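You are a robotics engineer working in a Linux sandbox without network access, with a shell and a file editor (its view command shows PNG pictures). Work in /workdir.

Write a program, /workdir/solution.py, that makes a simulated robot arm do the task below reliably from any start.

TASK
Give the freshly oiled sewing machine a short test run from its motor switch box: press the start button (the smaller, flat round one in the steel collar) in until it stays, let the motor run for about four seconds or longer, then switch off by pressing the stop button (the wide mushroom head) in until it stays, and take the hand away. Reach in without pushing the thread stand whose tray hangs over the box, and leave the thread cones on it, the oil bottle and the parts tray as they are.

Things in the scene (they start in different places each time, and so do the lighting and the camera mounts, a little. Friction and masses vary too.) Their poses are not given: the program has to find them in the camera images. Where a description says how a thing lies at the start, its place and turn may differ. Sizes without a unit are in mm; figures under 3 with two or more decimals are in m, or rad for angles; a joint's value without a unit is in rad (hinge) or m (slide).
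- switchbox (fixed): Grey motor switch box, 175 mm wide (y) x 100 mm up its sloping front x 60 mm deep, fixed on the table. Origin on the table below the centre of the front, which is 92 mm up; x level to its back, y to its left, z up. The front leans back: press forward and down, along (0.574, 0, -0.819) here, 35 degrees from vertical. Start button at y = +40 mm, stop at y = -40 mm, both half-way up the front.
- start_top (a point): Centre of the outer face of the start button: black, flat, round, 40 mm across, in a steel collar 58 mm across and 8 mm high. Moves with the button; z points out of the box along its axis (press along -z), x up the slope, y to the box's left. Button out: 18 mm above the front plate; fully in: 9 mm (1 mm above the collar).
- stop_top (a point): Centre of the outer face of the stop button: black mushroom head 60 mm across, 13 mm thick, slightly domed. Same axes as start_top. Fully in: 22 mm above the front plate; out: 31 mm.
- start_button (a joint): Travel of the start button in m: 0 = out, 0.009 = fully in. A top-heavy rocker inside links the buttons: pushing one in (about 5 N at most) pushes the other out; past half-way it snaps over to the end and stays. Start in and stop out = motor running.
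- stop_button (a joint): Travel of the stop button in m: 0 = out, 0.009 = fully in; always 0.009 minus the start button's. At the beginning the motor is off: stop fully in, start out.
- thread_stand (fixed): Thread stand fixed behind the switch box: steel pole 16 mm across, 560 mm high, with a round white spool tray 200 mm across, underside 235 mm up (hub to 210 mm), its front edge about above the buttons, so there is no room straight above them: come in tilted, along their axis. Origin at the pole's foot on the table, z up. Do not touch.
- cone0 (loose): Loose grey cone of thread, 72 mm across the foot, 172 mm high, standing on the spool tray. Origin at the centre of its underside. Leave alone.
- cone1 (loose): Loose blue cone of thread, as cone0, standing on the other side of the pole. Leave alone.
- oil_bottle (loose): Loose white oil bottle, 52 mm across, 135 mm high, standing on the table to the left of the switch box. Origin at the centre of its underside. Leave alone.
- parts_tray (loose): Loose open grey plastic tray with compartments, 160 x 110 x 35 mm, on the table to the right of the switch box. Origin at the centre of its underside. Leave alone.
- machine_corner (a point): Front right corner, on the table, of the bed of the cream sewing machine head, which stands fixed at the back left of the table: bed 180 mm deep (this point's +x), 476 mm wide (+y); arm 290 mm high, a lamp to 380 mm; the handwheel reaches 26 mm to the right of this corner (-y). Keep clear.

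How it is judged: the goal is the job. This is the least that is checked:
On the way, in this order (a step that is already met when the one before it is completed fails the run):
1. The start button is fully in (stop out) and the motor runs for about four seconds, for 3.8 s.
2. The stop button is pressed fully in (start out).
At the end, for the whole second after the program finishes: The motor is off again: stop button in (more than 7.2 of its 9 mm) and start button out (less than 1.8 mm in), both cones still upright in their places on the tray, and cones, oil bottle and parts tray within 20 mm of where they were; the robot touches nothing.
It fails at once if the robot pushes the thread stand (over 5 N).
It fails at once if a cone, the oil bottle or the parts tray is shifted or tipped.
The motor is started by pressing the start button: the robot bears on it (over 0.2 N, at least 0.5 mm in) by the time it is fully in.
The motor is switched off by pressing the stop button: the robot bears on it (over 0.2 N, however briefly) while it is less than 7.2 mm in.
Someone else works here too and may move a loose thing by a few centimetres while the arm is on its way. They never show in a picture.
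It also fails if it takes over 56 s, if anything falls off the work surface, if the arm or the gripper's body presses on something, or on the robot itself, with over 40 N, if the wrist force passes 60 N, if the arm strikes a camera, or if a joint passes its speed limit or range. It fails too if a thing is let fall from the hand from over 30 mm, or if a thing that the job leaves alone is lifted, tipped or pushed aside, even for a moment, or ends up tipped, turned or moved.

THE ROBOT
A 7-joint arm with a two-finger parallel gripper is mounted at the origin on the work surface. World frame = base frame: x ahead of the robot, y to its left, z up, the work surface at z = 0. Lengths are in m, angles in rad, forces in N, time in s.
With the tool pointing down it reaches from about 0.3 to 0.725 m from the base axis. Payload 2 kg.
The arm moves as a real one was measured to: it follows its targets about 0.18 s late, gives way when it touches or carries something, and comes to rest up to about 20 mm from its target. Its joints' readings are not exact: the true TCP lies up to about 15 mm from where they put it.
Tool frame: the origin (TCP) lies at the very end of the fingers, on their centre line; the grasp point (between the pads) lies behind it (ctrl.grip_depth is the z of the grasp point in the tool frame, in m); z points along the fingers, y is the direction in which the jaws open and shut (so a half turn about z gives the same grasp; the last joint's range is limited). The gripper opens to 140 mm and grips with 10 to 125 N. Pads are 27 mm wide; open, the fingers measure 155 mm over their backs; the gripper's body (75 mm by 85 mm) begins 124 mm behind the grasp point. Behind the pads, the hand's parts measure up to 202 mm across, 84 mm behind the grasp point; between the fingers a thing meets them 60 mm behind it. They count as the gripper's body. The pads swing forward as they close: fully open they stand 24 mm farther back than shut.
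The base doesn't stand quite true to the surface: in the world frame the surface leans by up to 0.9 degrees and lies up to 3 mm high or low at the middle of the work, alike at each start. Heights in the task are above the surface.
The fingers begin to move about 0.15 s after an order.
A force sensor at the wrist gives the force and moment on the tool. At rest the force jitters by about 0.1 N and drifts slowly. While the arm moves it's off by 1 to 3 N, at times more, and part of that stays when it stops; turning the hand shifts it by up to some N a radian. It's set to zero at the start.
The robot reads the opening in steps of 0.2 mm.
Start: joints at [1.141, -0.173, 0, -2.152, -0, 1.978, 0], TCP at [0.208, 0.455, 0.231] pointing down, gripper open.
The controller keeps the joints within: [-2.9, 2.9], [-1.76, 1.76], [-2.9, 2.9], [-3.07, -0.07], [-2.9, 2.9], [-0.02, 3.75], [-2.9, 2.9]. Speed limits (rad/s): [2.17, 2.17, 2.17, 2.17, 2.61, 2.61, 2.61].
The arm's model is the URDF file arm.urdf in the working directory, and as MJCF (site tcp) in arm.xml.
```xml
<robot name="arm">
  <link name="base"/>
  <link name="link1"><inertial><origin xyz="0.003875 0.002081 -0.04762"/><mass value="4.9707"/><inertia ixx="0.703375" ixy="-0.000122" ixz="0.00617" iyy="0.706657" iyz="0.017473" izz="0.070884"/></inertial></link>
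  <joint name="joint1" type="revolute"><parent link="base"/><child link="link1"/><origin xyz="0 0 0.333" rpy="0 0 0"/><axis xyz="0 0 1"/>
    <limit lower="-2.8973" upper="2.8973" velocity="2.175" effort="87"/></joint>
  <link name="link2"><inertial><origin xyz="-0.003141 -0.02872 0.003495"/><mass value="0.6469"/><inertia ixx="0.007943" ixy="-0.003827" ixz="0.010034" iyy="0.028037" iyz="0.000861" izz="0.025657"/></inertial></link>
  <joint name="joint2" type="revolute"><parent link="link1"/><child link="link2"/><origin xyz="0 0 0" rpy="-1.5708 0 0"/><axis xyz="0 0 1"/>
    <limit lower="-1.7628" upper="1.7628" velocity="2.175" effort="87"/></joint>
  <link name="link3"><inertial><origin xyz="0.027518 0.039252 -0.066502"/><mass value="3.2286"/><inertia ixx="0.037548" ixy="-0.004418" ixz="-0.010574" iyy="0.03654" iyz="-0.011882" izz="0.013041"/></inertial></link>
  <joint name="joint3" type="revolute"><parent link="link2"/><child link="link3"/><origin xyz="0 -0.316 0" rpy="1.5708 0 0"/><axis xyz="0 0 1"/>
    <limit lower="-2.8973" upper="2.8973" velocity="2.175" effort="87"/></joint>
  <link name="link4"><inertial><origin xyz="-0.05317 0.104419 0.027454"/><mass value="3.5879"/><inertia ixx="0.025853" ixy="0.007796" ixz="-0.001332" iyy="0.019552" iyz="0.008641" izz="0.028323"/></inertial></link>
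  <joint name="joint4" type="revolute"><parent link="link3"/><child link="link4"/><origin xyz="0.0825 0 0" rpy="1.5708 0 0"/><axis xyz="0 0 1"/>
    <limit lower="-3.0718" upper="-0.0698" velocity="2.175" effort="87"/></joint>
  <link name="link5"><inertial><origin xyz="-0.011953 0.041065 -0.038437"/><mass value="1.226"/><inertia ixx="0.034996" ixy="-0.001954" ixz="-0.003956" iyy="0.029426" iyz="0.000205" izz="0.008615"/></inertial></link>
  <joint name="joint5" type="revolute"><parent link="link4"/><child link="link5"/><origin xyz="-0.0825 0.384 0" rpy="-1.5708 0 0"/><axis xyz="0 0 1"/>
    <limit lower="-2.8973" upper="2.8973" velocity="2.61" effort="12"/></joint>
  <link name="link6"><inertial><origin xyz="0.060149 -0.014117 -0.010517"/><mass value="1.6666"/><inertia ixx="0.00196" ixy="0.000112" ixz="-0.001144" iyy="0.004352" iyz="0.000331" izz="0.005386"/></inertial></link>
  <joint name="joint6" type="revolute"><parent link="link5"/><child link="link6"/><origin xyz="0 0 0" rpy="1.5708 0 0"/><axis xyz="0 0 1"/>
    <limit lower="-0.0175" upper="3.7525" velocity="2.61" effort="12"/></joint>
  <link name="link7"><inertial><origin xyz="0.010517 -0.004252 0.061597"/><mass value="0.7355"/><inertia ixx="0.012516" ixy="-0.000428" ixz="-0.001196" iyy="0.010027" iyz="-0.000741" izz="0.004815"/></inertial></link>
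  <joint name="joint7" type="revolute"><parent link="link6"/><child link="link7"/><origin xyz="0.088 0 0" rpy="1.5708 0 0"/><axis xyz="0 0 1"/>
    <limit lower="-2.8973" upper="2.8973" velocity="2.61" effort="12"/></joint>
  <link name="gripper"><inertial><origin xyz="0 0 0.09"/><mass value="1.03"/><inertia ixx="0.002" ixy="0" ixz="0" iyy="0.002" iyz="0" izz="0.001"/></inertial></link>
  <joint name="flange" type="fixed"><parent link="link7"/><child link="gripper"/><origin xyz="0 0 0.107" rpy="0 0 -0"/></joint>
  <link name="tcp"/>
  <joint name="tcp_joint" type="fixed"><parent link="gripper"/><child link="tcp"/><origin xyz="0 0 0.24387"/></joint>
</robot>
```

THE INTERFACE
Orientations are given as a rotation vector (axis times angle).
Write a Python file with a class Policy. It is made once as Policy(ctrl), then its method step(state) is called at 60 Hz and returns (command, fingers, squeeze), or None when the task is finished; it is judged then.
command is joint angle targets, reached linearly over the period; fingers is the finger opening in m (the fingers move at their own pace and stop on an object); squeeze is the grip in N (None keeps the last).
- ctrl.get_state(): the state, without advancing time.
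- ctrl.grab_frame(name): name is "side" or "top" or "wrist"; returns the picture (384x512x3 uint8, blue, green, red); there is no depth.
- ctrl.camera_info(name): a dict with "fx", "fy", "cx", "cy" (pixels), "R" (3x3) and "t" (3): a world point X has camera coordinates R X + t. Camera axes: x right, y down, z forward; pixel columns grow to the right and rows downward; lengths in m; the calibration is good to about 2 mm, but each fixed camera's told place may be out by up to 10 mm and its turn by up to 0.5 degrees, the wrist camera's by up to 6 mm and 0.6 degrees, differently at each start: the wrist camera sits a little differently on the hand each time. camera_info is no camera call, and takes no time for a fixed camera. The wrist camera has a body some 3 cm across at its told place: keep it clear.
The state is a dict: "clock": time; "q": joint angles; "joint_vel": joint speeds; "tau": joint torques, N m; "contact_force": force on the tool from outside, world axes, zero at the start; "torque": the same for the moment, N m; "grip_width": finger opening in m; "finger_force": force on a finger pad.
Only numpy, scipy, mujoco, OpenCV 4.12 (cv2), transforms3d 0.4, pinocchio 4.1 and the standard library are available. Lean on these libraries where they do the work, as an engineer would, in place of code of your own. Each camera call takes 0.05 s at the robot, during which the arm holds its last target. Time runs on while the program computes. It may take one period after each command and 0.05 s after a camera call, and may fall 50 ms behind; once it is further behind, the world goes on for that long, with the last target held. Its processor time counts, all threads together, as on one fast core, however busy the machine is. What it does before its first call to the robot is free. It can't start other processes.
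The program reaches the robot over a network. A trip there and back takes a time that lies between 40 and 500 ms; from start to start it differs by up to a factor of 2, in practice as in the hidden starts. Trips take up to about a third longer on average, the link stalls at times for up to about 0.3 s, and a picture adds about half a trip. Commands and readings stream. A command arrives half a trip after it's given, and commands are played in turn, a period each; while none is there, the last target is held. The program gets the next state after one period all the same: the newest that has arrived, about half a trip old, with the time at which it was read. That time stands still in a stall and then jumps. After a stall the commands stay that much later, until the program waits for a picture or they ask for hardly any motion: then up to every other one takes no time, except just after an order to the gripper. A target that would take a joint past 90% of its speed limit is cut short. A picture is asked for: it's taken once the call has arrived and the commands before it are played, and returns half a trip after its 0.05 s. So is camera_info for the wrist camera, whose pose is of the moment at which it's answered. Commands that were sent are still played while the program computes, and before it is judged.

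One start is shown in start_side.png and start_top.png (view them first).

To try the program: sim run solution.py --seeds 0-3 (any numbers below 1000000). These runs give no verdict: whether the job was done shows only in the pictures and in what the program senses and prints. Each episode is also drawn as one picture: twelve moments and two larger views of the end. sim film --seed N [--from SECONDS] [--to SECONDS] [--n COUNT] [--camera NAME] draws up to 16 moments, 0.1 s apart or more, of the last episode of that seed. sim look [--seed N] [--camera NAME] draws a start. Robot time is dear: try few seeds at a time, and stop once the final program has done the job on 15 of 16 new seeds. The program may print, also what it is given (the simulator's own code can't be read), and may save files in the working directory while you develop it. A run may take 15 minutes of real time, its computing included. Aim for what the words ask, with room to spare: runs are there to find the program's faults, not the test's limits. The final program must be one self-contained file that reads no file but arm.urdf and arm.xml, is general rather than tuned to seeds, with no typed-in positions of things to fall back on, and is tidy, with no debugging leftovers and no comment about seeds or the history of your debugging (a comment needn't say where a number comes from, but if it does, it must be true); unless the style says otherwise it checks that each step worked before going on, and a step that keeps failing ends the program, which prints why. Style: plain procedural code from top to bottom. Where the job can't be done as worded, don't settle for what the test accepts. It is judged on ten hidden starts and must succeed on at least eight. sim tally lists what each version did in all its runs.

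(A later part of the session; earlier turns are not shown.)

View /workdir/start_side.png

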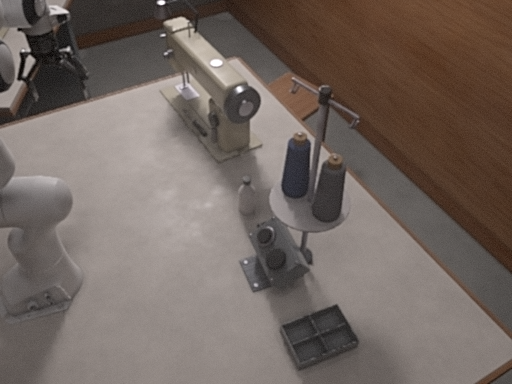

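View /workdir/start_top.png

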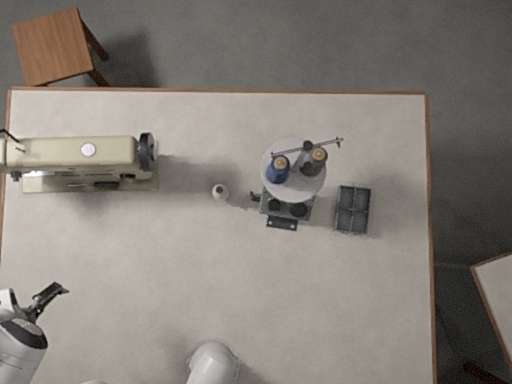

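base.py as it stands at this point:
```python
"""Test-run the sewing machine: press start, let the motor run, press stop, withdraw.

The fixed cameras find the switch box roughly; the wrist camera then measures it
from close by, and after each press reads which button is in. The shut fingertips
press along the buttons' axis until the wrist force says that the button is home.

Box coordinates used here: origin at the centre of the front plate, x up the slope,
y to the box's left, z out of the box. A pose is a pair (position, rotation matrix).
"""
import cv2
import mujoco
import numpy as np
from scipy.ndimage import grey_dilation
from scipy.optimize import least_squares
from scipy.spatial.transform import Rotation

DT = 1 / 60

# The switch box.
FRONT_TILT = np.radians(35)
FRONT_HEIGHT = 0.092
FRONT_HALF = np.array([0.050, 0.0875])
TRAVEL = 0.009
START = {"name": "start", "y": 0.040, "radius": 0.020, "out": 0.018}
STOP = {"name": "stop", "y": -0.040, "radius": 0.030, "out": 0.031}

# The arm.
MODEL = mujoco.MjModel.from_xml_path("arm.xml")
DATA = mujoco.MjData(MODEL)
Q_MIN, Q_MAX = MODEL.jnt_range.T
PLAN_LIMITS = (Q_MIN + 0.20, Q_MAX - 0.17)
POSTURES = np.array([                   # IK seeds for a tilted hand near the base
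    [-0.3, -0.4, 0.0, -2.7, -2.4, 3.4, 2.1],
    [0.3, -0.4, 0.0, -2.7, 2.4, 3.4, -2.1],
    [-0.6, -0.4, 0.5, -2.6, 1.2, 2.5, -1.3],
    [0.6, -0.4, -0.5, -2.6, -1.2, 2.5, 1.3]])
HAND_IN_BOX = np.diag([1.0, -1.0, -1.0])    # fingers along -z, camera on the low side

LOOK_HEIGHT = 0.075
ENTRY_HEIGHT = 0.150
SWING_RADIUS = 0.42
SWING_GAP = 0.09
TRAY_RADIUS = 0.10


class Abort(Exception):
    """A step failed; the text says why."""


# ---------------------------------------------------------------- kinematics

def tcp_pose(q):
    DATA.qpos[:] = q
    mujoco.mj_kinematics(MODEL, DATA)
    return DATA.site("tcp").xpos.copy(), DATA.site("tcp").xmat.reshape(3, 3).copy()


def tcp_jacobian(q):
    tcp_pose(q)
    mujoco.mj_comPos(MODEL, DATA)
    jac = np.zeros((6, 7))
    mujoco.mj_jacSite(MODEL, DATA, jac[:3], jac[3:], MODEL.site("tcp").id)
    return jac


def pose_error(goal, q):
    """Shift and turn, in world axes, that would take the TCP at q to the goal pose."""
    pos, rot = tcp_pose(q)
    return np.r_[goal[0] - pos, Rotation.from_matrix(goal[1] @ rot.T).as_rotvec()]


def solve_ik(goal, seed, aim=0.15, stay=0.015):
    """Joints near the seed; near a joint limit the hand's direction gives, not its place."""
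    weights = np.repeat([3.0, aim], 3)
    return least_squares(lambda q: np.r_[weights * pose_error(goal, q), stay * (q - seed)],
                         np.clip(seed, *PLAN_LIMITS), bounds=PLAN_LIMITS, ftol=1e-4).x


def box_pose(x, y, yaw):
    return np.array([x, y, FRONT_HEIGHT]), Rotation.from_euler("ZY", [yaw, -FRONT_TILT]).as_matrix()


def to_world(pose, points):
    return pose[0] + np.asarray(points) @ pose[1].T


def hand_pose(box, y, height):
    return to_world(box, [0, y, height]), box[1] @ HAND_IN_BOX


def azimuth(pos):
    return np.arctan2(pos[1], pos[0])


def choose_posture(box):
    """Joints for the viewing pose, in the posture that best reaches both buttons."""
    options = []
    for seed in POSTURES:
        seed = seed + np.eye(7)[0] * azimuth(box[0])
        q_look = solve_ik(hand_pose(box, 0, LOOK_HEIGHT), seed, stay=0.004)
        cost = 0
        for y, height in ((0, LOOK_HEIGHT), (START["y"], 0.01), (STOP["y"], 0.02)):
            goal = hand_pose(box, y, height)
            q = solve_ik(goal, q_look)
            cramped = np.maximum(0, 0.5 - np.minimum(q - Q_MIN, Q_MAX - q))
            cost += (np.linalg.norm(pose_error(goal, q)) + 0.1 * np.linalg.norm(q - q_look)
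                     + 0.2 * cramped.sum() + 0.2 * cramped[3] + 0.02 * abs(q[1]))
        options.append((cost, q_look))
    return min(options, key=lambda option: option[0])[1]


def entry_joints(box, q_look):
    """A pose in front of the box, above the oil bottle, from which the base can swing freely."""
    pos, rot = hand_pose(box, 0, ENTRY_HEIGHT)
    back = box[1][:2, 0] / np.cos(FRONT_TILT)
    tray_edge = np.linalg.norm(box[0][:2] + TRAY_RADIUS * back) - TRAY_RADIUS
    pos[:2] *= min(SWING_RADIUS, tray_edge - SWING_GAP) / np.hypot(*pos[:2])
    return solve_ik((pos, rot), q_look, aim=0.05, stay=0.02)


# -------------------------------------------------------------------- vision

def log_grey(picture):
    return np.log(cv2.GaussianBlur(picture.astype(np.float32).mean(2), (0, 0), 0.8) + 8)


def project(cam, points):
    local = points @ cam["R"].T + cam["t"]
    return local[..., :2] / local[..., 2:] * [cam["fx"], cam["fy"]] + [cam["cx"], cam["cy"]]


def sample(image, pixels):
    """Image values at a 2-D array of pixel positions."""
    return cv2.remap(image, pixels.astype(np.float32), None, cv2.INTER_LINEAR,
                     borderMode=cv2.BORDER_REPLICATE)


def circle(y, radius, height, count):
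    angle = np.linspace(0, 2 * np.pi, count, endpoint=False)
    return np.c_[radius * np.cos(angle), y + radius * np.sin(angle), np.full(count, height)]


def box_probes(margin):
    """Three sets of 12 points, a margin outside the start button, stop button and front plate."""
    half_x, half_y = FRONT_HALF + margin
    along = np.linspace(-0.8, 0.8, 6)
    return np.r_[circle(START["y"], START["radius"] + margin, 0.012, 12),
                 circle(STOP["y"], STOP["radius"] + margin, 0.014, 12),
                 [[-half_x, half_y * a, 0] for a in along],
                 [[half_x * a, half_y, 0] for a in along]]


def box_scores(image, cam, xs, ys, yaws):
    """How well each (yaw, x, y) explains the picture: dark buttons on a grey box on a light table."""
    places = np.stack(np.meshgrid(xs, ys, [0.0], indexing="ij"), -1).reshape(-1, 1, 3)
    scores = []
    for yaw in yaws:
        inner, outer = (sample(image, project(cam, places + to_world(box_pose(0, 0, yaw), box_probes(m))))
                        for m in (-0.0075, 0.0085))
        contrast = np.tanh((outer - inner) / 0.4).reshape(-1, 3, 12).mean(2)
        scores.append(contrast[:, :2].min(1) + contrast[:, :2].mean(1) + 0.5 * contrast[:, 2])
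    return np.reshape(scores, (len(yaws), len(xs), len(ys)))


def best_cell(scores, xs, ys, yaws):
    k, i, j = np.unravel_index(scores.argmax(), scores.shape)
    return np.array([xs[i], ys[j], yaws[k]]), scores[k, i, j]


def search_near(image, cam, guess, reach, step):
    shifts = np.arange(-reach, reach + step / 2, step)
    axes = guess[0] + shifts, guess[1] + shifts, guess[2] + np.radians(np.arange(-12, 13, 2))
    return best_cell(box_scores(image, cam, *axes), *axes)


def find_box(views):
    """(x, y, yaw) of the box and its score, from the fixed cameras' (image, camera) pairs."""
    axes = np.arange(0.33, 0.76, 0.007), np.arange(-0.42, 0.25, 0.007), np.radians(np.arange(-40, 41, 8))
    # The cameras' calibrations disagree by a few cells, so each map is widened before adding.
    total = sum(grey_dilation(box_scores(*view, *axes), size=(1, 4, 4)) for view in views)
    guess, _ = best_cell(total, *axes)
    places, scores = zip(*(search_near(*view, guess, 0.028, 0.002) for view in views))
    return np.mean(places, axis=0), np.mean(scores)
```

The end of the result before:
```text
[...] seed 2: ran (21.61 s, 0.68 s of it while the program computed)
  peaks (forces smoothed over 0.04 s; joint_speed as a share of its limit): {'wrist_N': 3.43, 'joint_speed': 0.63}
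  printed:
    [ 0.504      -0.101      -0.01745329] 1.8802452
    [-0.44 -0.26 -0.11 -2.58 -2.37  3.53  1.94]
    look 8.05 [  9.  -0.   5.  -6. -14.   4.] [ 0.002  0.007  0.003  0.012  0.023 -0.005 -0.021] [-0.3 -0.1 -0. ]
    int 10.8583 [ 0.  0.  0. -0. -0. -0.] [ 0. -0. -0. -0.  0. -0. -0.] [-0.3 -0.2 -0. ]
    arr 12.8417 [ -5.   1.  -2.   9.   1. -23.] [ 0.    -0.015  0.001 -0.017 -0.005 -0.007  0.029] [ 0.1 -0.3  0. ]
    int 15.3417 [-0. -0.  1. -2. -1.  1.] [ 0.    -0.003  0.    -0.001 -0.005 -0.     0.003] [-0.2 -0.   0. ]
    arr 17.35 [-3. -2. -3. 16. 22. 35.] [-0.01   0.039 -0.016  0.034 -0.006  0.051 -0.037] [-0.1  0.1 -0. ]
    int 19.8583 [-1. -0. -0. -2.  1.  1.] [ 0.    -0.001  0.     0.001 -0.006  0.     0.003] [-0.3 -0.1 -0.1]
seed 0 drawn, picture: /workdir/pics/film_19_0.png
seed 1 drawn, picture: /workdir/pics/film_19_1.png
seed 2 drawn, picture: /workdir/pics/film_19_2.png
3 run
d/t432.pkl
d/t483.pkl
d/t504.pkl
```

```bash
cd /workdir; cat > v.py <<'E'
from base import *
import pickle,glob
R=[]
for f in sorted(glob.glob('d/t*.pkl')):
    b,L,P=pickle.load(open(f,'rb'));R.append(np.hstack([((p[0]/255)**.7*255).astype('uint8') for p in P[1:]]))
    for im,c,st in P:
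        p,T=tcp_pose(st['q']);print((T.T@(-c['R'].T@c['t']-p)*1000).round(1),np.degrees(Rotation.from_matrix(T.T@c['R'].T).as_euler('xyz')).round(2),st['grip_width'])
cv2.imwrite('m.png',np.vstack(R))
E
python v.py
```

View /workdir/m.png

View /workdir/pics/film_19_0.png

```text
[ -78.1    4.4 -223.4] [-1.323e+01 -2.000e-02 -9.005e+01] 0.0
[ -78.1    4.4 -223.4] [-1.323e+01 -2.000e-02 -9.005e+01] 0.0
[ -78.1    4.4 -223.4] [-1.323e+01 -2.000e-02 -9.005e+01] 0.0
[ -78.1    4.4 -223.4] [-1.323e+01 -2.000e-02 -9.005e+01] 0.0
[ -78.1    4.4 -223.4] [-1.323e+01 -2.000e-02 -9.005e+01] 0.0
[ -78.1    4.4 -223.4] [-1.323e+01 -2.000e-02 -9.005e+01] 0.0
[ -78.1    4.4 -223.4] [-1.323e+01 -2.000e-02 -9.005e+01] 0.0
[ -78.1    4.4 -223.4] [-1.323e+01 -2.000e-02 -9.005e+01] 0.0
[ -78.1    4.4 -223.4] [-1.323e+01 -2.000e-02 -9.005e+01] 0.0
[ -78.1    4.4 -223.4] [-1.324e+01 -2.000e-02 -9.005e+01] 0.0
[ -78.1    4.4 -223.4] [-1.323e+01 -2.000e-02 -9.005e+01] 0.0
[ -78.1    4.4 -223.4] [-1.323e+01 -2.000e-02 -9.005e+01] 0.0
```

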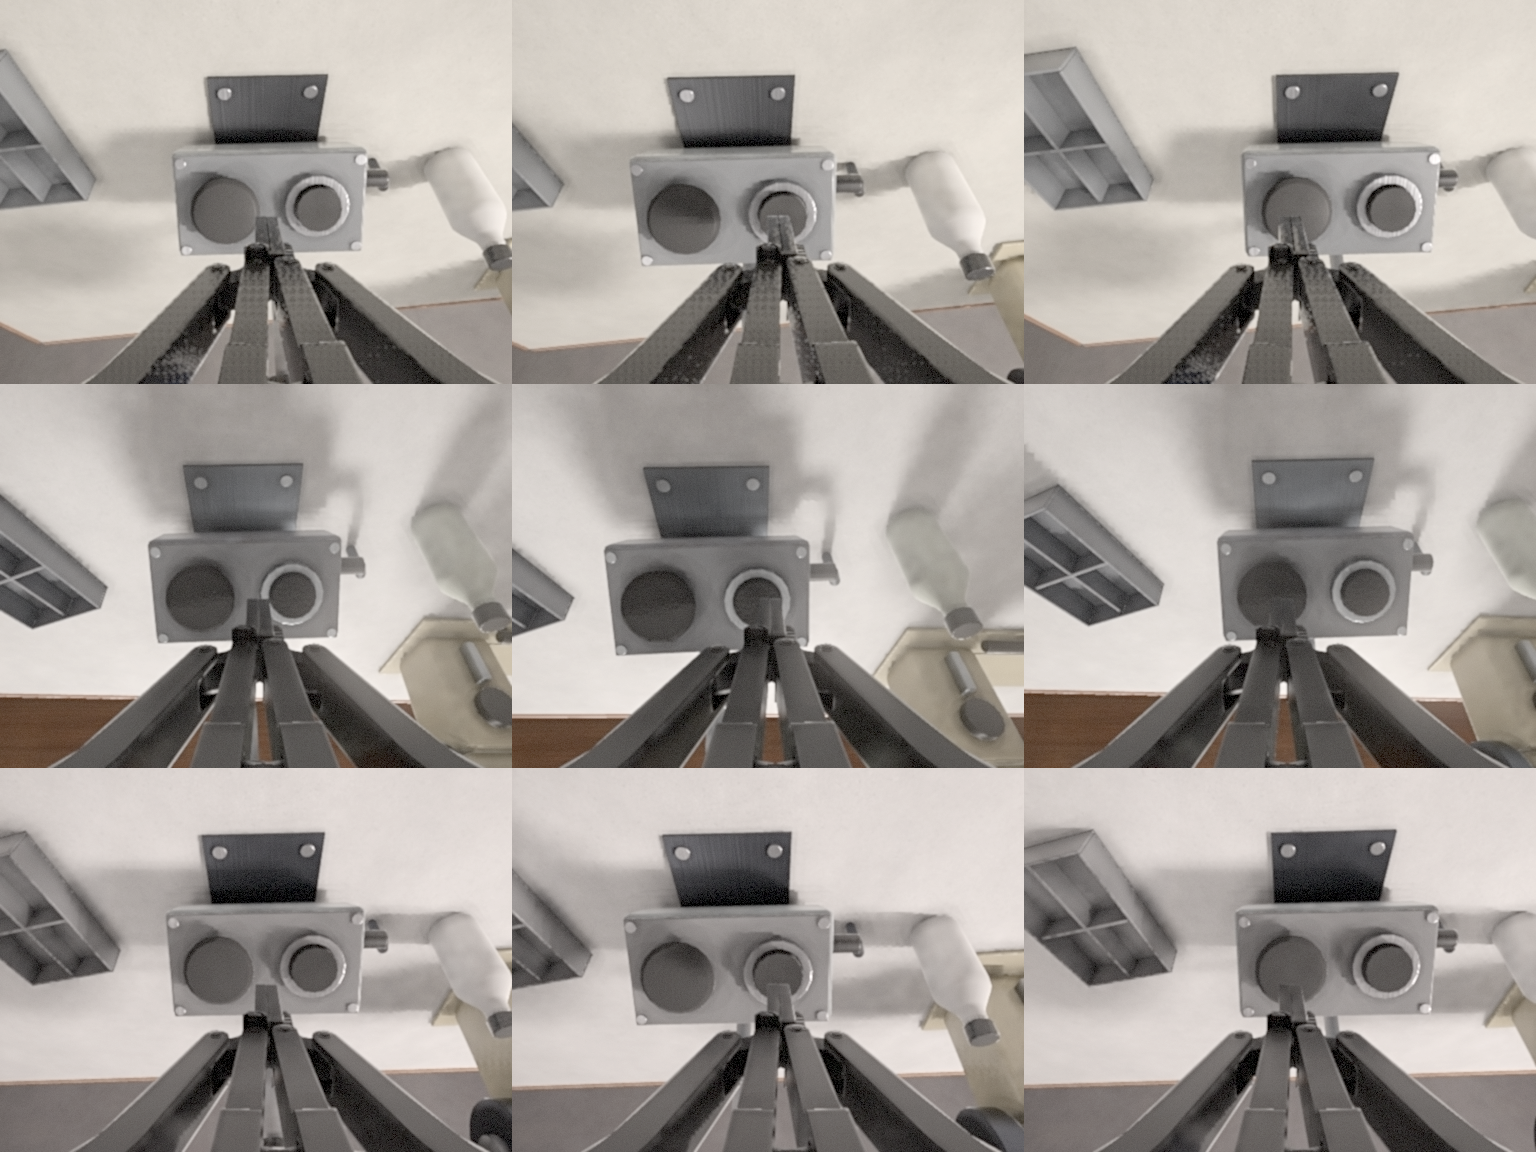

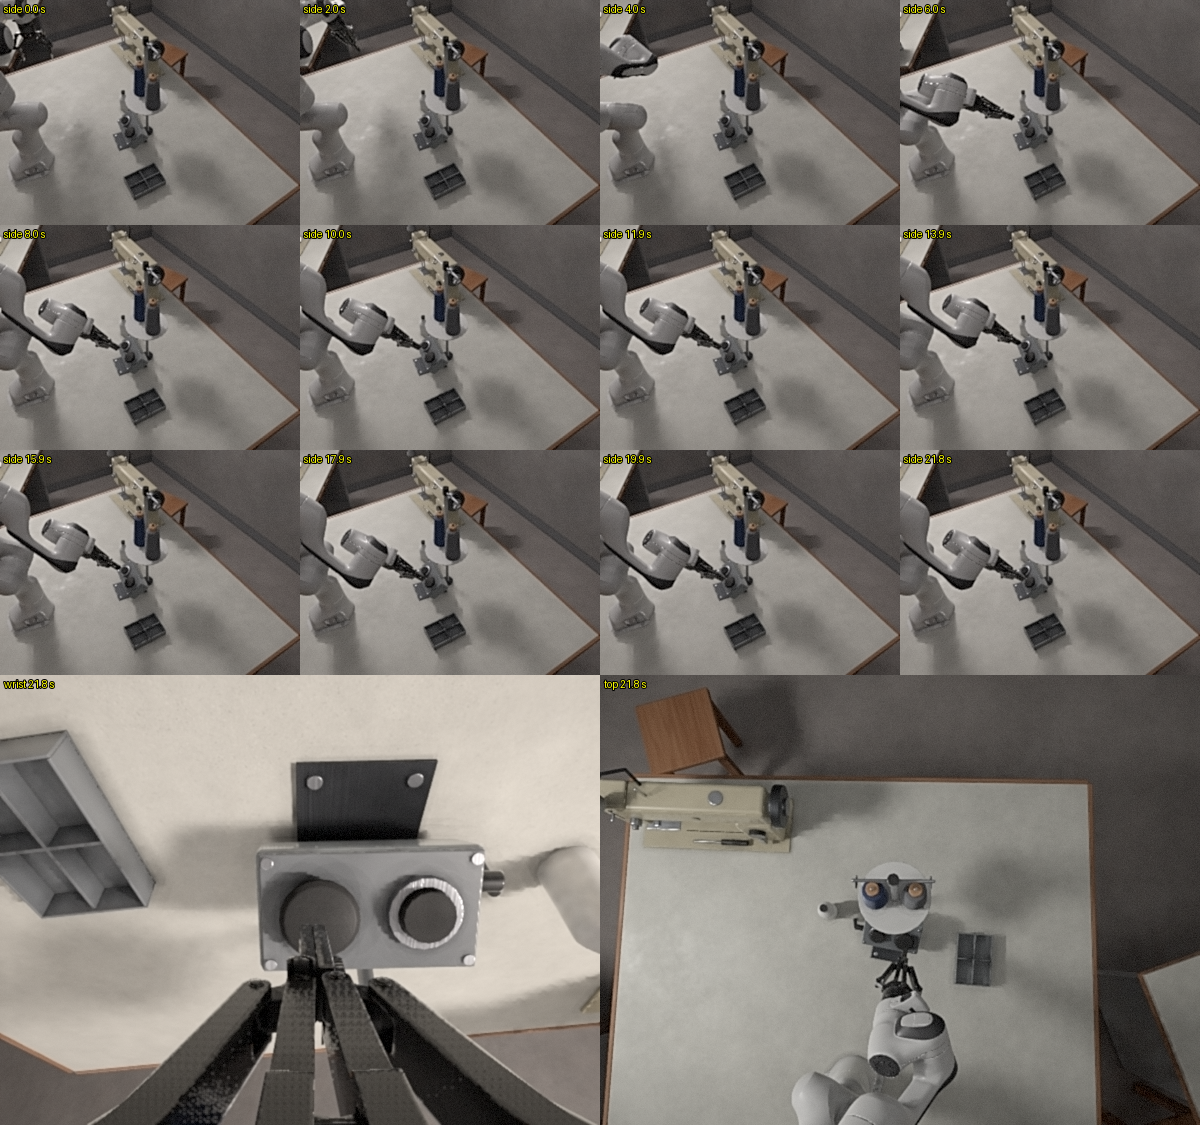

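```bash
cd /workdir; cat > fit.py <<'E'


def mounted_camera(lens, mount, q):
    """The wrist camera's calibration with the arm at q; mount is its pose in the tool frame."""
    hand = tcp_pose(q)
    rot = (hand[1] @ mount[1]).T
    return {**lens, "R": rot, "t": -rot @ to_world(hand, mount[0])}


def camera_place(cam):
    return -cam["R"].T @ cam["t"]


def fingertip_shift(image, cam, q):
    """Move of the wrist camera, in its own axes, that puts the shut fingertips where it sees them."""
    tip = to_world(tcp_pose(q), [-PAD_HALF_WIDTH, 0, 0])
    told = project(cam, tip)
    template = np.ones((21, 41), np.float32)
    template[10, 9:32], template[11:, 9:32] = 0.5, 0
    reach = 18
    window = cv2.getRectSubPix(image, (41 + 2 * reach, 21 + 2 * reach), tuple(told))
    _, match, _, corner = cv2.minMaxLoc(cv2.matchTemplate(window, template, cv2.TM_CCOEFF_NORMED))
    depth = (cam["R"] @ tip + cam["t"])[2]
    return np.r_[(reach - np.array(corner)) * depth / cam["fx"], 0], match


def outline(travel, eye):
    """Points on the edges that an eye at this place (box coordinates) sees, and their outward normals.

    Also returns, for each point, whether it is on a button.
    """
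    ring = circle(0, 1, 0, 40)
    points = []
    for y, radius, low, high in (
            (START["y"], START["radius"], COLLAR_HEIGHT, START["out"] - travel),
            (STOP["y"], STOP["radius"], *(STOP["out"] - TRAVEL + travel - STOP_RIM)),
            (START["y"], COLLAR_RADIUS, COLLAR_HEIGHT, COLLAR_HEIGHT)):
        rim = [0, y, 0] + radius * ring
        rim[:, 2] = np.where(np.sum(ring * (rim - eye), axis=1) > 0, high, low)
        points.append(rim)
    normals = [ring] * 3
    along = np.linspace(-0.75, 0.75, 16)[:, None]
    for normal, tangent in (([0, 1], [1, 0]), ([0, -1], [1, 0]), ([1, 0], [0, 1])):
        points.append(np.c_[(normal + along * tangent) * FRONT_HALF, np.zeros(16)])
        normals.append(np.tile([*normal, 0], (16, 1)))
    points = np.vstack(points)
    return points, np.vstack(normals), np.arange(len(points)) < 2 * len(ring)


def fit_box(image, cam, q, guess):
    """Fit the box's edges in a wrist picture, starting from guess = (x, y, yaw).

    Returns the box's pose, the start button's travel and the share of button edges that fit.
    """
    origin, axes = box_pose(*search_near(image, cam, guess, 0.036, 0.002)[0])
    eye = (camera_place(cam) - origin) @ axes
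    tip = project(cam, to_world(tcp_pose(q), [-PAD_HALF_WIDTH, 0, 0]))

    def pose(p):
        return origin + p[:3], Rotation.from_rotvec(p[3:6]).as_matrix() @ axes

    def pixels(p, outward=0.0):
        points, normals, _ = outline(p[6], eye)
        return project(cam, to_world(pose(p), points + outward * normals))

    on_button = outline(0, eye)[2]
    params = np.r_[np.zeros(6), TRAVEL / 2]
    for reach in (6, 4, 2.5, 2.5):
        start = pixels(params)
        across = pixels(params, 0.001) - start
        across /= np.linalg.norm(across, axis=1, keepdims=True)
        steps = np.arange(-reach, reach + 0.1, 0.25)
        line = start[:, None] + steps[:, None] * across[:, None]
        slope = sample(image, line + 0.5 * across[:, None]) - sample(image, line - 0.5 * across[:, None])
        slope[~on_button] = abs(slope[~on_button])
        edges = start + steps[slope.argmax(1), None] * across
        below_tip = start[:, 1] - tip[1]
        clear = (below_tip < -6) | (abs(start[:, 0] - tip[0]) > 18 + np.maximum(0, 2 * below_tip - 30))
        used = clear & (slope.max(1) > 0.025)

        def misfit(p):
            return np.r_[np.sum((pixels(p) - edges) * across, axis=1)[used], p[3:5] / 0.02]

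        params = least_squares(misfit, params, loss="cauchy", f_scale=reach / 5, x_scale=0.01).x
    fitting = used & (abs(np.sum((pixels(params) - edges) * across, axis=1)) < 1.2)
    DBG[:]=pixels(params),edges,used
    return pose(params), params[6], fitting[on_button].sum() / max(1, clear[on_button].sum())
DBG=[]
PAD_HALF_WIDTH=.0135;COLLAR_HEIGHT=.008;COLLAR_RADIUS=.029;STOP_RIM=np.array([.013,.004])
E
cat base.py fit.py > b2.py; cat > v.py <<'E'
from b2 import *
import pickle,glob,time
np.set_printoptions(suppress=True)
R=[]
for f in sorted(glob.glob('d/t*.pkl')):
    b,L,P=pickle.load(open(f,'rb'));r=[]
    sh,m=fingertip_shift(log_grey(P[1][0]),P[1][1],P[1][2]['q']);print(sh,m,b)
    for im,c,st in P:
        c=dict(c);c['t']=c['t']-sh;t=time.process_time()
        box,tr,ok=fit_box(log_grey(im),c,st['q'],b);print(box[0].round(4),Rotation.from_matrix(box[1]).as_euler('ZYX',degrees=True).round(1),round(tr*1e3,1),round(ok,2),round(time.process_time()-t,2))
        big=cv2.resize(((im/255)**.7*255).astype('uint8'),None,fx=3,fy=3,interpolation=cv2.INTER_CUBIC)
        for a,e,u in zip(*DBG):
            cv2.circle(big,tuple(((a+.5)*3).astype(int)),1,(0,0,255),-1)
            if u: cv2.circle(big,tuple(((e+.5)*3).astype(int)),1,(0,255,0),-1)
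        u,v=(project(c,box[0])*3).astype(int);r.append(big[v-200:v+200,u-350:u+350])
    R.append(np.hstack(r[1:3]))
cv2.imwrite('m.png',np.vstack(R))
o=[]
for f in sorted(glob.glob('d/p*.pkl')):
    D=pickle.load(open(f,'rb'));im,c=D['wrist'];g=log_grey(im)
    row=[]
    for s in(1,-1):
        u,v=project(c,to_world(tcp_pose(D['st']['q']),[-.0135,s*.07,-.024]))
        w=cv2.getRectSubPix(g,(41,41),(u,v));mk=w<(w.max()+w.min())/2;ys,xs=np.nonzero(mk);row+=[ys.min()-20,(xs.max() if s>0 else xs.min())-20]
    o.append(row)
print(np.array(o).T,np.mean(o,0))
E
python v.py
```

View /workdir/m.png

```text
[-0.00271972 -0.00475952  0.        ] 0.6746863722801208 [ 0.432      -0.119      -0.15707963]
[ 0.4369 -0.1116  0.0852] [ -8.  -30.8  -3.8] 0.2 0.65 0.38
[ 0.4363 -0.1118  0.085 ] [ -8.3 -30.3  -3.6] 0.1 0.63 0.43
[ 0.4373 -0.1127  0.0873] [ -8.6 -33.4  -0.2] 3.9 0.66 0.36
[ 0.4333 -0.1106  0.0856] [ -8.3 -29.5  -3.6] -0.8 0.68 0.6
[ 0.00339959 -0.00339959  0.        ] 0.5676544308662415 [ 0.483      -0.121       0.15707963]
[ 0.4914 -0.1277  0.0867] [ 10.5 -34.7  -0.6] 0.9 0.74 0.38
[ 0.4905 -0.1276  0.0862] [  9.2 -31.7  -0.6] 3.0 0.66 0.37
[ 0.4929 -0.1279  0.0857] [  9.6 -32.4  -1. ] 4.8 0.7 0.3
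[ 0.4895 -0.127   0.0841] [ 10.2 -30.8  -4.4] -2.4 0.7 0.32
[-0.00339942 -0.0040793   0.        ] 0.7723361253738403 [ 0.504      -0.101      -0.01745329]
[ 0.4976 -0.0986  0.0846] [  0.  -31.3   0.3] 1.6 0.84 0.35
[ 0.4987 -0.0988  0.0834] [  0.2 -29.5  -1.1] 0.0 0.64 0.42
[ 0.4991 -0.0996  0.0858] [ -0.1 -32.    1.1] 3.0 0.7 0.42
[ 0.4954 -0.098   0.0849] [  0.5 -29.2  -0.7] 0.2 0.84 0.34
[[ 1  5  0  6 -1  0  4  2  5  7 -4  2 -8  3  2  4]
 [ 0  4  6  7 -1  6  3 -9 -5  3  4 -2  6  1 -2 -3]
 [ 0  7  0  6 -1  1  4  2  4  5 -5  1 -8  2  4  3]
 [ 4  4  8  6  4 10  5 -4 -3  6  0  2  4  8  1 -6]] [1.75   1.125  1.5625 3.0625]
```

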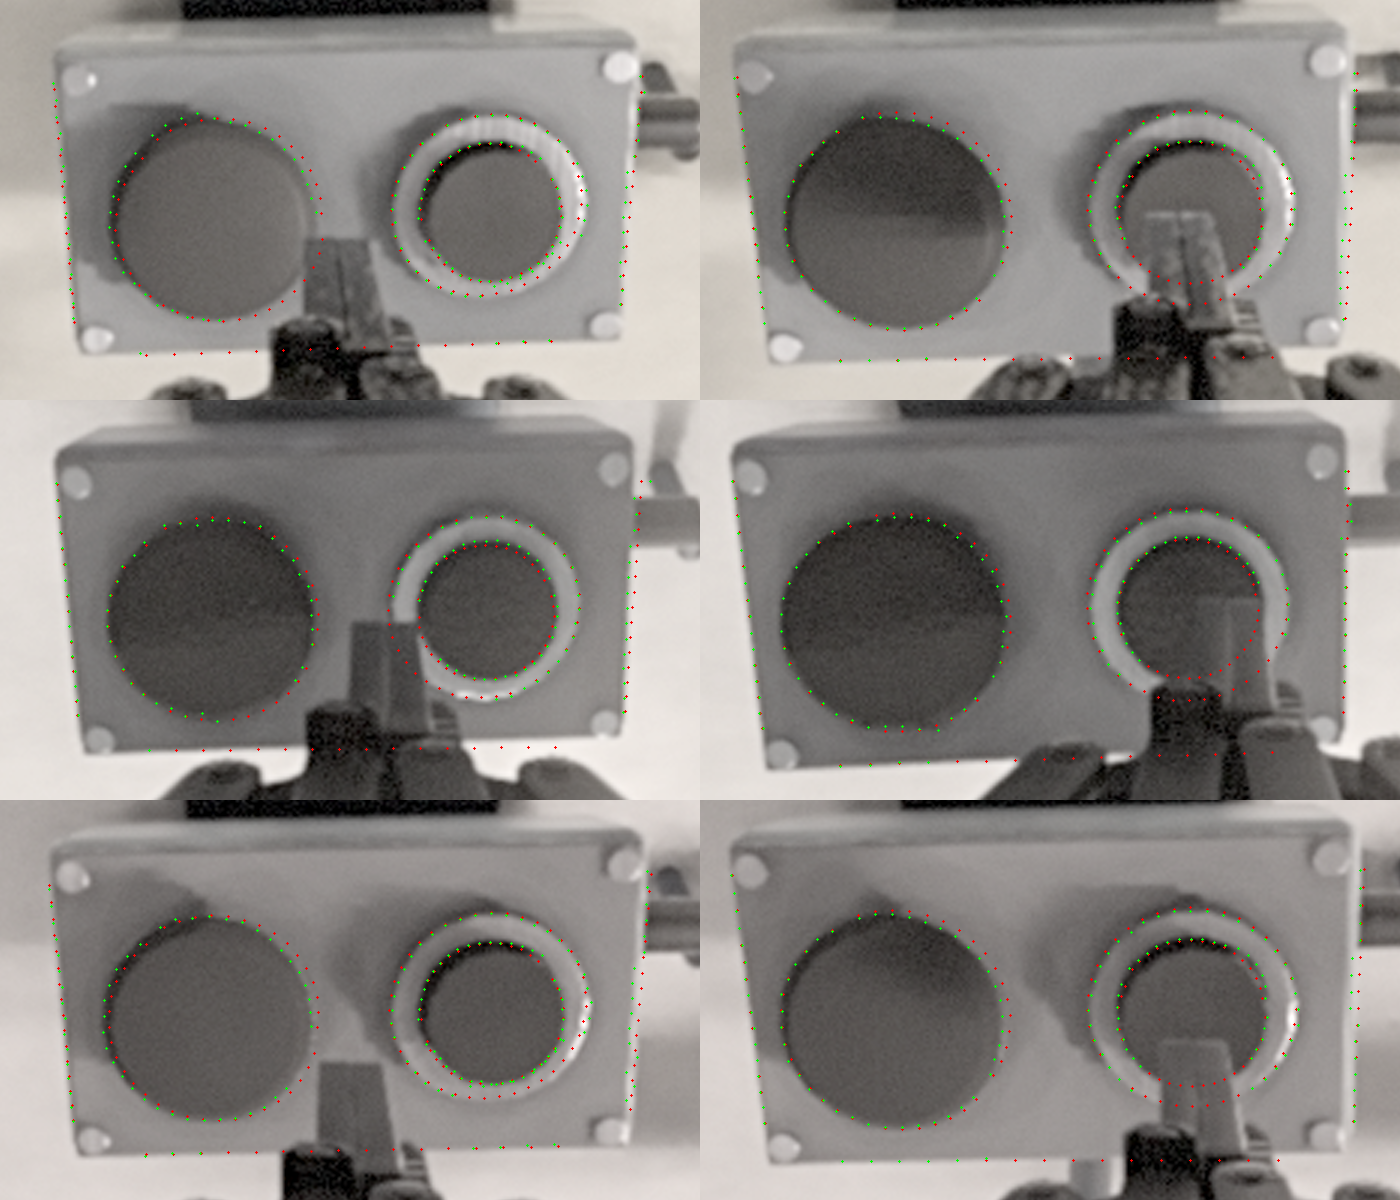

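```bash
cd /workdir; python - <<'E'
s=open('base.py').read()
f=open('fit.py').read()
f=f[:f.index('DBG=[]')].replace("    DBG[:]=pixels(params),edges,used\n","")
f=f.replace("""def fit_box(image, cam, q, guess):""","""def fit_box(picture, cam, q, guess):""")
f=f.replace("""    origin, axes = box_pose(*search_near(image, cam, guess, 0.036, 0.002)[0])
""","""    image = np.sqrt(grey(picture))
    x, y, yaw = search_near(log_grey(picture), cam, guess, 0.036, 0.003)[0]
    origin, axes = box_pose(x, y, yaw)
""")
f=f.replace("return origin + p[:3], Rotation.from_rotvec(p[3:6]).as_matrix() @ axes","return origin + p[:3], box_pose(x, y, yaw + p[3])[1]")
f=f.replace("p[6]","p[4]").replace("params[6]","params[4]").replace("np.zeros(6), TRAVEL","np.zeros(4), TRAVEL").replace("> 0.025","> 0.1")
f=f.replace("return np.r_[np.sum((pixels(p) - edges) * across, axis=1)[used], p[3:5] / 0.02]","return np.sum((pixels(p) - edges) * across, axis=1)")
f=f.replace("""least_squares(misfit, params, loss="cauchy", f_scale=reach / 5, x_scale=0.01).x""","""least_squares(lambda p: used * misfit(p), params,
                               loss="cauchy", f_scale=reach / 5, x_scale=0.01).x""")
f=f.replace("(abs(np.sum((pixels(params) - edges) * across, axis=1)) < 1.2)","(abs(misfit(params)) < 1.2)")
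s=s.replace("""def log_grey(picture):
    return np.log(cv2.GaussianBlur(picture.astype(np.float32).mean(2), (0, 0), 0.8) + 8)
""","""def grey(picture):
    return cv2.GaussianBlur(picture.astype(np.float32).mean(2), (0, 0), 0.8)


def log_grey(picture):
    return np.log(grey(picture) + 8)
""")
s=s.replace("import cv2\n","from types import SimpleNamespace\n\nimport cv2\n")
a=s.index("# The switch box.");b=s.index("class Abort")
s=s[:a]+'''# The switch box and the spool tray over it.
FRONT_TILT = np.radians(35)
FRONT_HEIGHT = 0.092
FRONT_HALF = np.array([0.050, 0.0875])
TRAVEL = 0.009
START = {"name": "start", "y": 0.040, "radius": 0.020, "out": 0.018}
STOP = {"name": "stop", "y": -0.040, "radius": 0.030, "out": 0.031}
STOP_RIM = np.array([0.009, 0.004])     # its widest band's lower and upper edge, below its top
COLLAR_RADIUS = 0.029
COLLAR_HEIGHT = 0.008
TRAY_RADIUS = 0.10

# The arm.
MODEL = mujoco.MjModel.from_xml_path("arm.xml")
DATA = mujoco.MjData(MODEL)
Q_MIN, Q_MAX = MODEL.jnt_range.T
PLAN_LIMITS = (Q_MIN + 0.20, Q_MAX - 0.17)
POSTURES = np.array([                   # IK seeds for a tilted hand near the base
    [-0.3, -0.4, 0.0, -2.7, -2.4, 3.4, 2.1],
    [0.3, -0.4, 0.0, -2.7, 2.4, 3.4, -2.1],
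    [-0.6, -0.4, 0.5, -2.6, 1.2, 2.5, -1.3],
    [0.6, -0.4, -0.5, -2.6, -1.2, 2.5, 1.3]])
BASE_JOINT = np.eye(7)[0]
HAND_IN_BOX = np.diag([1.0, -1.0, -1.0])    # fingers along -z, camera on the low side
PAD_HALF_WIDTH = 0.0135
SQUEEZE = 40.0
JOINT_SPEED = 0.9                       # mean over a move, rad/s
BIAS_GAIN = 1.5                         # 1/s; the bias takes out sag and joint friction
BIAS_LIMIT = 0.07

# The job.
LOOK_HEIGHT = 0.075                     # fingertips above the front plate
ENTRY_HEIGHT = 0.150
SWING_RADIUS = 0.42                     # keeps the hand off the sewing machine
SWING_GAP = 0.09                        # ... and off the spool tray
STANDOFF = 0.025
PRESS_SPEED = 0.018
TOUCH_FORCE = 2.5
HOME_FORCE = 10.0                       # twice what the rocker needs
PRESS_DEPTH = 0.045                     # limit of the target, below the released button's top
BUMP_FORCE = 15.0
RUN_TIME = 4.5
TRIES = 3
LAST_RETRY = {"start": 30.0, "stop": 43.0}  # clock times that still leave time to finish


'''+s[b:]
s=s.replace("np.eye(7)[0] * azimuth","BASE_JOINT * azimuth")
s+=f+'''

# -------------------------------------------------------------------- motion
# These are generators: each yields one joint command per control period.

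def command(arm):
    return np.clip(arm.target + arm.bias, Q_MIN + 0.08, Q_MAX - 0.08)


def add_bias(arm, joint_error):
    arm.bias = np.clip(arm.bias + BIAS_GAIN * arm.fresh * joint_error, -BIAS_LIMIT, BIAS_LIMIT)


def hold(arm, seconds):
    for _ in range(round(seconds / DT)):
        yield command(arm)


def move(arm, goal, seconds, guarded=True):
    """Move in joint space, taking at least this long; a guarded move stops if the hand bumps."""
    start = arm.target
    seconds = max(seconds, abs(goal - start).max() / JOINT_SPEED)
    for phase in np.linspace(0, 1, round(seconds / DT)):
        if guarded and np.linalg.norm(arm.state["contact_force"]) > BUMP_FORCE:
            arm.target = arm.state["q"]
            yield from hold(arm, 0.3)
            raise Abort("the hand bumped into something")
        arm.target = start + (goal - start) * phase ** 2 * (3 - 2 * phase)
        yield command(arm)


def settle(arm, seconds):
    """Let the arm arrive, then draw it onto its target for this long."""
    yield from hold(arm, 0.3)
    for _ in range(round(seconds / DT)):
        add_bias(arm, arm.target - arm.state["q"])
        yield command(arm)


def push(arm, box, button):
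    """Advance along the button's axis until it resists firmly; returns whether it did."""
    axis = box[1][:, 2]
    top = hand_pose(box, button["y"], button["out"])
    q_near = arm.target
    q_deep = solve_ik(hand_pose(box, button["y"], button["out"] - TRAVEL), q_near)
    per_metre = (q_deep - q_near) / (STANDOFF + TRAVEL)
    unloaded = arm.state["contact_force"] @ axis
    advance, firm, touched = 0.0, 0.0, False
    while firm < 0.25:
        if advance > STANDOFF + PRESS_DEPTH:
            return False
        force = arm.state["contact_force"] @ axis - unloaded
        touched = touched or force > TOUCH_FORCE
        if not touched:
            # Steer onto the axis; once the pads grip the button this would only load it sideways.
            off_axis = pose_error(top, arm.state["q"])[:3]
            off_axis -= axis * (off_axis @ axis)
            add_bias(arm, np.linalg.pinv(tcp_jacobian(arm.target), 0.02)[:, :3] @ off_axis)
        if force > HOME_FORCE:
            firm += arm.fresh
        else:
            firm = max(0.0, firm - arm.fresh)
            advance += PRESS_SPEED * arm.fresh
        arm.target = q_near + per_metre * advance
        yield command(arm)
    return True


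# ------------------------------------------------------------------- the job

def locate_box(ctrl):
    """Rough (x, y, yaw) of the switch box, from the fixed cameras."""
    for _ in range(TRIES):
        views = [(log_grey(ctrl.grab_frame(name)), ctrl.camera_info(name)) for name in ("side", "top")]
        place, score = find_box(views)
        if score > 1.0:
            return place
    raise Abort("the fixed cameras do not show the switch box")


def calibrate_wrist_camera(ctrl):
    """The camera's lens and its pose on the hand, lined up with the shut fingertips."""
    cam = ctrl.camera_info("wrist")
    for _ in range(TRIES):
        image = log_grey(ctrl.grab_frame("wrist"))
        q = ctrl.get_state()["q"]
        shift, match = fingertip_shift(image, cam, q)
        if match > 0.6:
            pos, rot = tcp_pose(q)
            return cam, (rot.T @ (camera_place(cam) + cam["R"].T @ shift - pos), rot.T @ cam["R"].T)
    raise Abort("the wrist camera does not show the shut fingertips")


def inspect_box(ctrl, arm, wrist, guess):
    """The box's pose and the button that is in, seen from the viewing pose."""
    for _ in range(TRIES):
        yield from hold(arm, 0.3)
        picture = ctrl.grab_frame("wrist")
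        q = ctrl.get_state()["q"]
        box, travel, fitting = fit_box(picture, mounted_camera(*wrist, q), q, guess)
        if fitting > 0.5 and abs(box[0][2] - FRONT_HEIGHT) < 0.03:
            return box, START if travel > TRAVEL / 2 else STOP
    raise Abort("the wrist camera does not show the buttons clearly")


def press(ctrl, arm, wrist, guess, box, button):
    """Press a button until it is seen to stay in, starting and ending at the viewing pose.

    Returns the box's pose and the time at which the button was home, or None if it would not stay.
    """
    q_look = arm.target
    for _ in range(TRIES):
        q_near = solve_ik(hand_pose(box, button["y"], button["out"] + STANDOFF), q_look)
        yield from move(arm, q_near, 1.0)
        yield from settle(arm, 0.8)
        felt_home = yield from push(arm, box, button)
        pressed_at = arm.state["clock"]
        yield from move(arm, q_near, 0.9, guarded=False)
        yield from move(arm, q_look, 0.8)
        yield from settle(arm, 0.4)
        box, button_in = yield from inspect_box(ctrl, arm, wrist, guess)
        if button_in is button:
            return box, pressed_at
        print(f"The {button['name']} button is not in; the press",
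              "met a firm stop." if felt_home else "met no firm stop.")
        if arm.state["clock"] > LAST_RETRY[button["name"]]:
            break
    return box, None


def job(ctrl, arm):
    # Shut the fingers, find the box and calibrate the wrist camera.
    yield from hold(arm, 0.3)
    guess = locate_box(ctrl)
    q_look = choose_posture(box_pose(*guess))
    q_entry = entry_joints(box_pose(*guess), q_look)
    while arm.state["grip_width"] > 0.001:
        if arm.state["clock"] > 8:
            raise Abort("the fingers do not shut")
        yield command(arm)
    wrist = calibrate_wrist_camera(ctrl)

    # Tilt the hand where there is room, swing round to the box and measure it.
    swing = azimuth(tcp_pose(arm.target)[0]) - azimuth(tcp_pose(q_entry)[0])
    yield from move(arm, q_entry + BASE_JOINT * swing, 1.5)
    yield from move(arm, q_entry, 1.5)
    yield from move(arm, q_look, 1.3)
    yield from settle(arm, 0.8)
    box, _ = yield from inspect_box(ctrl, arm, wrist, guess)

    # Start, let the motor run, stop. Stop is pressed even if the start was not confirmed.
    box, started_at = yield from press(ctrl, arm, wrist, guess, box, START)
    while started_at is not None and arm.state["clock"] < started_at + RUN_TIME:
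        yield command(arm)
    box, stopped_at = yield from press(ctrl, arm, wrist, guess, box, STOP)

    # Take the hand away.
    yield from move(arm, q_entry, 1.3)
    yield from hold(arm, 0.5)
    if stopped_at is None:
        raise Abort("the stop button would not stay in; the motor may still be running")
    if started_at is None:
        raise Abort("the start button would not stay in")
    print(f"Done: the motor ran for about {stopped_at - started_at:.1f} s and is off again.")


class Policy:
    def __init__(self, ctrl):
        state = ctrl.get_state()
        self.arm = SimpleNamespace(state=state, fresh=0.0, target=np.array(state["q"]), bias=np.zeros(7))
        self.commands = job(ctrl, self.arm)

    def step(self, state):
        # Feedback loops advance by the time that the readings have, so they pause when the link stalls.
        self.arm.fresh = np.clip(state["clock"] - self.arm.state["clock"], 0, 2 * DT)
        self.arm.state = state
        try:
            return next(self.commands), 0.0, SQUEEZE
        except Abort as reason:
            print(f"Gave up: {reason}.")
        except StopIteration:
            pass
        return None
'''
open('solution.py','w').write(s)
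E
cat > wrap.txt <<'E'


import pickle
_L=dict(log=[],fits=[],push=[],tips=[])
_fit,_push,_tip,_P=fit_box,push,fingertip_shift,Policy
def fit_box(*a):
    r=_fit(*a);_L['fits'].append((a,r));print('fit',r[0][0].round(4),round(r[1]*1e3,1),round(r[2],2));return r
def fingertip_shift(*a):
    r=_tip(*a);_L['tips'].append((a,r));print('tip',(r[0]*1e3).round(1),round(r[1],2));return r
def push(arm,box,b):
    i=len(_L['log']);r=yield from _push(arm,box,b);j=len(_L['log']);_L['push'].append((i,j,box,b))
    S=[l[0] for l in _L['log'][i:j]];F=np.array([(s['contact_force']-S[0]['contact_force'])@box[1] for s in S])
    P=np.array([(tcp_pose(s['q'])[0]-box[0])@box[1]-[0,b['y'],b['out']] for s in S])*1e3;k=np.argmax(F[:,2]>2)
    print(b['name'],r,'t',round(S[-1]['clock'],1),'touch',P[k].round(1),'end',P[-1].round(1),'F',F[-1].round(1),'cmd',round(((tcp_pose(arm.target)[0]-box[0])@box[1][:,2]-b['out'])*1e3),'ang',round(np.degrees(np.arccos(-tcp_pose(S[-1]['q'])[1][:,2]@box[1][:,2]))),'q',S[-1]['q'].round(1))
    return r
class Policy(_P):
    def step(s,st):
        _L['log'].append((st,s.arm.target));r=_P.step(s,st)
        if r is None: pickle.dump(_L,open('d/r_%d_%d.pkl'%tuple(_L['fits'][0][0][3][:2]*1000),'wb'))
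        return r
E
cat solution.py wrap.txt > dbg.py; sim run dbg.py --seeds 0-3
```

```text
seed 0: ran (29.45 s, 1.12 s of it while the program computed)
  peaks (forces smoothed over 0.04 s; joint_speed as a share of its limit): {'wrist_N': 21.44, 'joint_speed': 0.63}
  printed:
    tip [-3.4 -3.4  0. ] 0.96
    fit [ 0.4354 -0.1128  0.0878] 1.4 0.89
    start True t 14.0 touch [-3.3  0.8  5.3] end [-2.6 -0.  -3.8] F [-2.5 -1.1 11.8] cmd -12 ang 1 q [-0.3 -0.3 -0.1 -2.8 -2.4  3.3  2.1]
    fit [ 0.4359 -0.1127  0.0883] 9.7 0.9
    stop True t 23.1 touch [1.1 0.1 8.1] end [ 0.3 -0.7 -1.2] F [-3.9  1.6 21. ] cmd -11 ang 1 q [-0.3 -0.3 -0.5 -2.7 -2.3  3.4  1.7]
    fit [ 0.4353 -0.1127  0.0879] 1.2 0.89
    Done: the motor ran for about 9.1 s and is off again.
seed 1: ran (28.39 s, 1.12 s of it while the program computed)
  peaks (forces smoothed over 0.04 s; joint_speed as a share of its limit): {'wrist_N': 15.04, 'joint_speed': 0.62}
  printed:
    tip [ 2.7 -2.   0. ] 0.96
    fit [ 0.4901 -0.1203  0.0853] 3.3 0.68
    start True t 13.5 touch [1.3 1.2 9.5] end [ 1.  -0.6  0.4] F [-1.4  1.9 14.7] cmd -8 ang 2 q [ 0.3 -0.1 -0.9 -2.6 -2.1  3.5  1.4]
    fit [ 0.4904 -0.12    0.0867] 8.3 0.67
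    stop True t 22.3 touch [ 4.6  0.8 10.1] end [4.  0.4 1. ] F [-1.5  1.7 12.2] cmd -8 ang 5 q [ 0.3 -0.  -1.1 -2.5 -2.   3.6  1.2]
    fit [ 0.4904 -0.12    0.0859] 3.4 0.66
    Done: the motor ran for about 8.8 s and is off again.
seed 2: ran (28.31 s, 1.02 s of it while the program computed)
  peaks (forces smoothed over 0.04 s; joint_speed as a share of its limit): {'wrist_N': 13.04, 'joint_speed': 0.63}
  printed:
    tip [-2.7 -3.4  0. ] 0.96
    fit [ 0.4991 -0.0987  0.0849] 1.0 0.83
    start True t 13.3 touch [-2.1  0.8  9.9] end [-2.6  0.2  1. ] F [-2.9  0.5 11.5] cmd -9 ang 2 q [-0.2 -0.1 -0.2 -2.6 -2.2  3.4  1.9]
    fit [ 0.499  -0.0986  0.0858] 9.5 0.86
    stop True t 22.1 touch [ 2.3  0.7 11.5] end [2.5 0.2 2.3] F [-2.2  1.4 12.9] cmd -9 ang 1 q [-0.4 -0.1 -0.2 -2.5 -2.   3.6  1.4]
    fit [ 0.4988 -0.0986  0.0857] 0.8 0.82
    Done: the motor ran for about 8.8 s and is off again.
seed 3: ran (28.49 s, 1.08 s of it while the program computed)
  peaks (forces smoothed over 0.04 s; joint_speed as a share of its limit): {'wrist_N': 22.6, 'joint_speed': 0.63}
  printed:
    tip [-2.  -0.7  0. ] 0.96
    fit [ 0.4484 -0.1566  0.0896] 0.6 0.87
    start True t 13.2 touch [1.9 0.  3.6] end [-0.5 -0.2 -5.8] F [ 0.1  6.9 21.3] cmd -15 ang 2 q [-1.3 -0.6  0.9 -2.9  1.5  2.3 -1.8]
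    fit [ 0.4486 -0.1564  0.0894] 8.6 0.9
    stop True t 22.2 touch [-3.1 -1.7  6.5] end [-1.7 -1.  -2.7] F [-2.7  5.1 13.2] cmd -13 ang 1 q [-1.2 -0.3  0.6 -2.7  1.2  2.5 -1.9]
    fit [ 0.4473 -0.1565  0.0898] 1.1 0.85
    Done: the motor ran for about 9.0 s and is off again.
seed 0 drawn, picture: /workdir/pics/film_23_0.png
seed 1 drawn, picture: /workdir/pics/film_23_1.png
seed 2 drawn, picture: /workdir/pics/film_23_2.png
seed 3 drawn, picture: /workdir/pics/film_23_3.png
4 run
```

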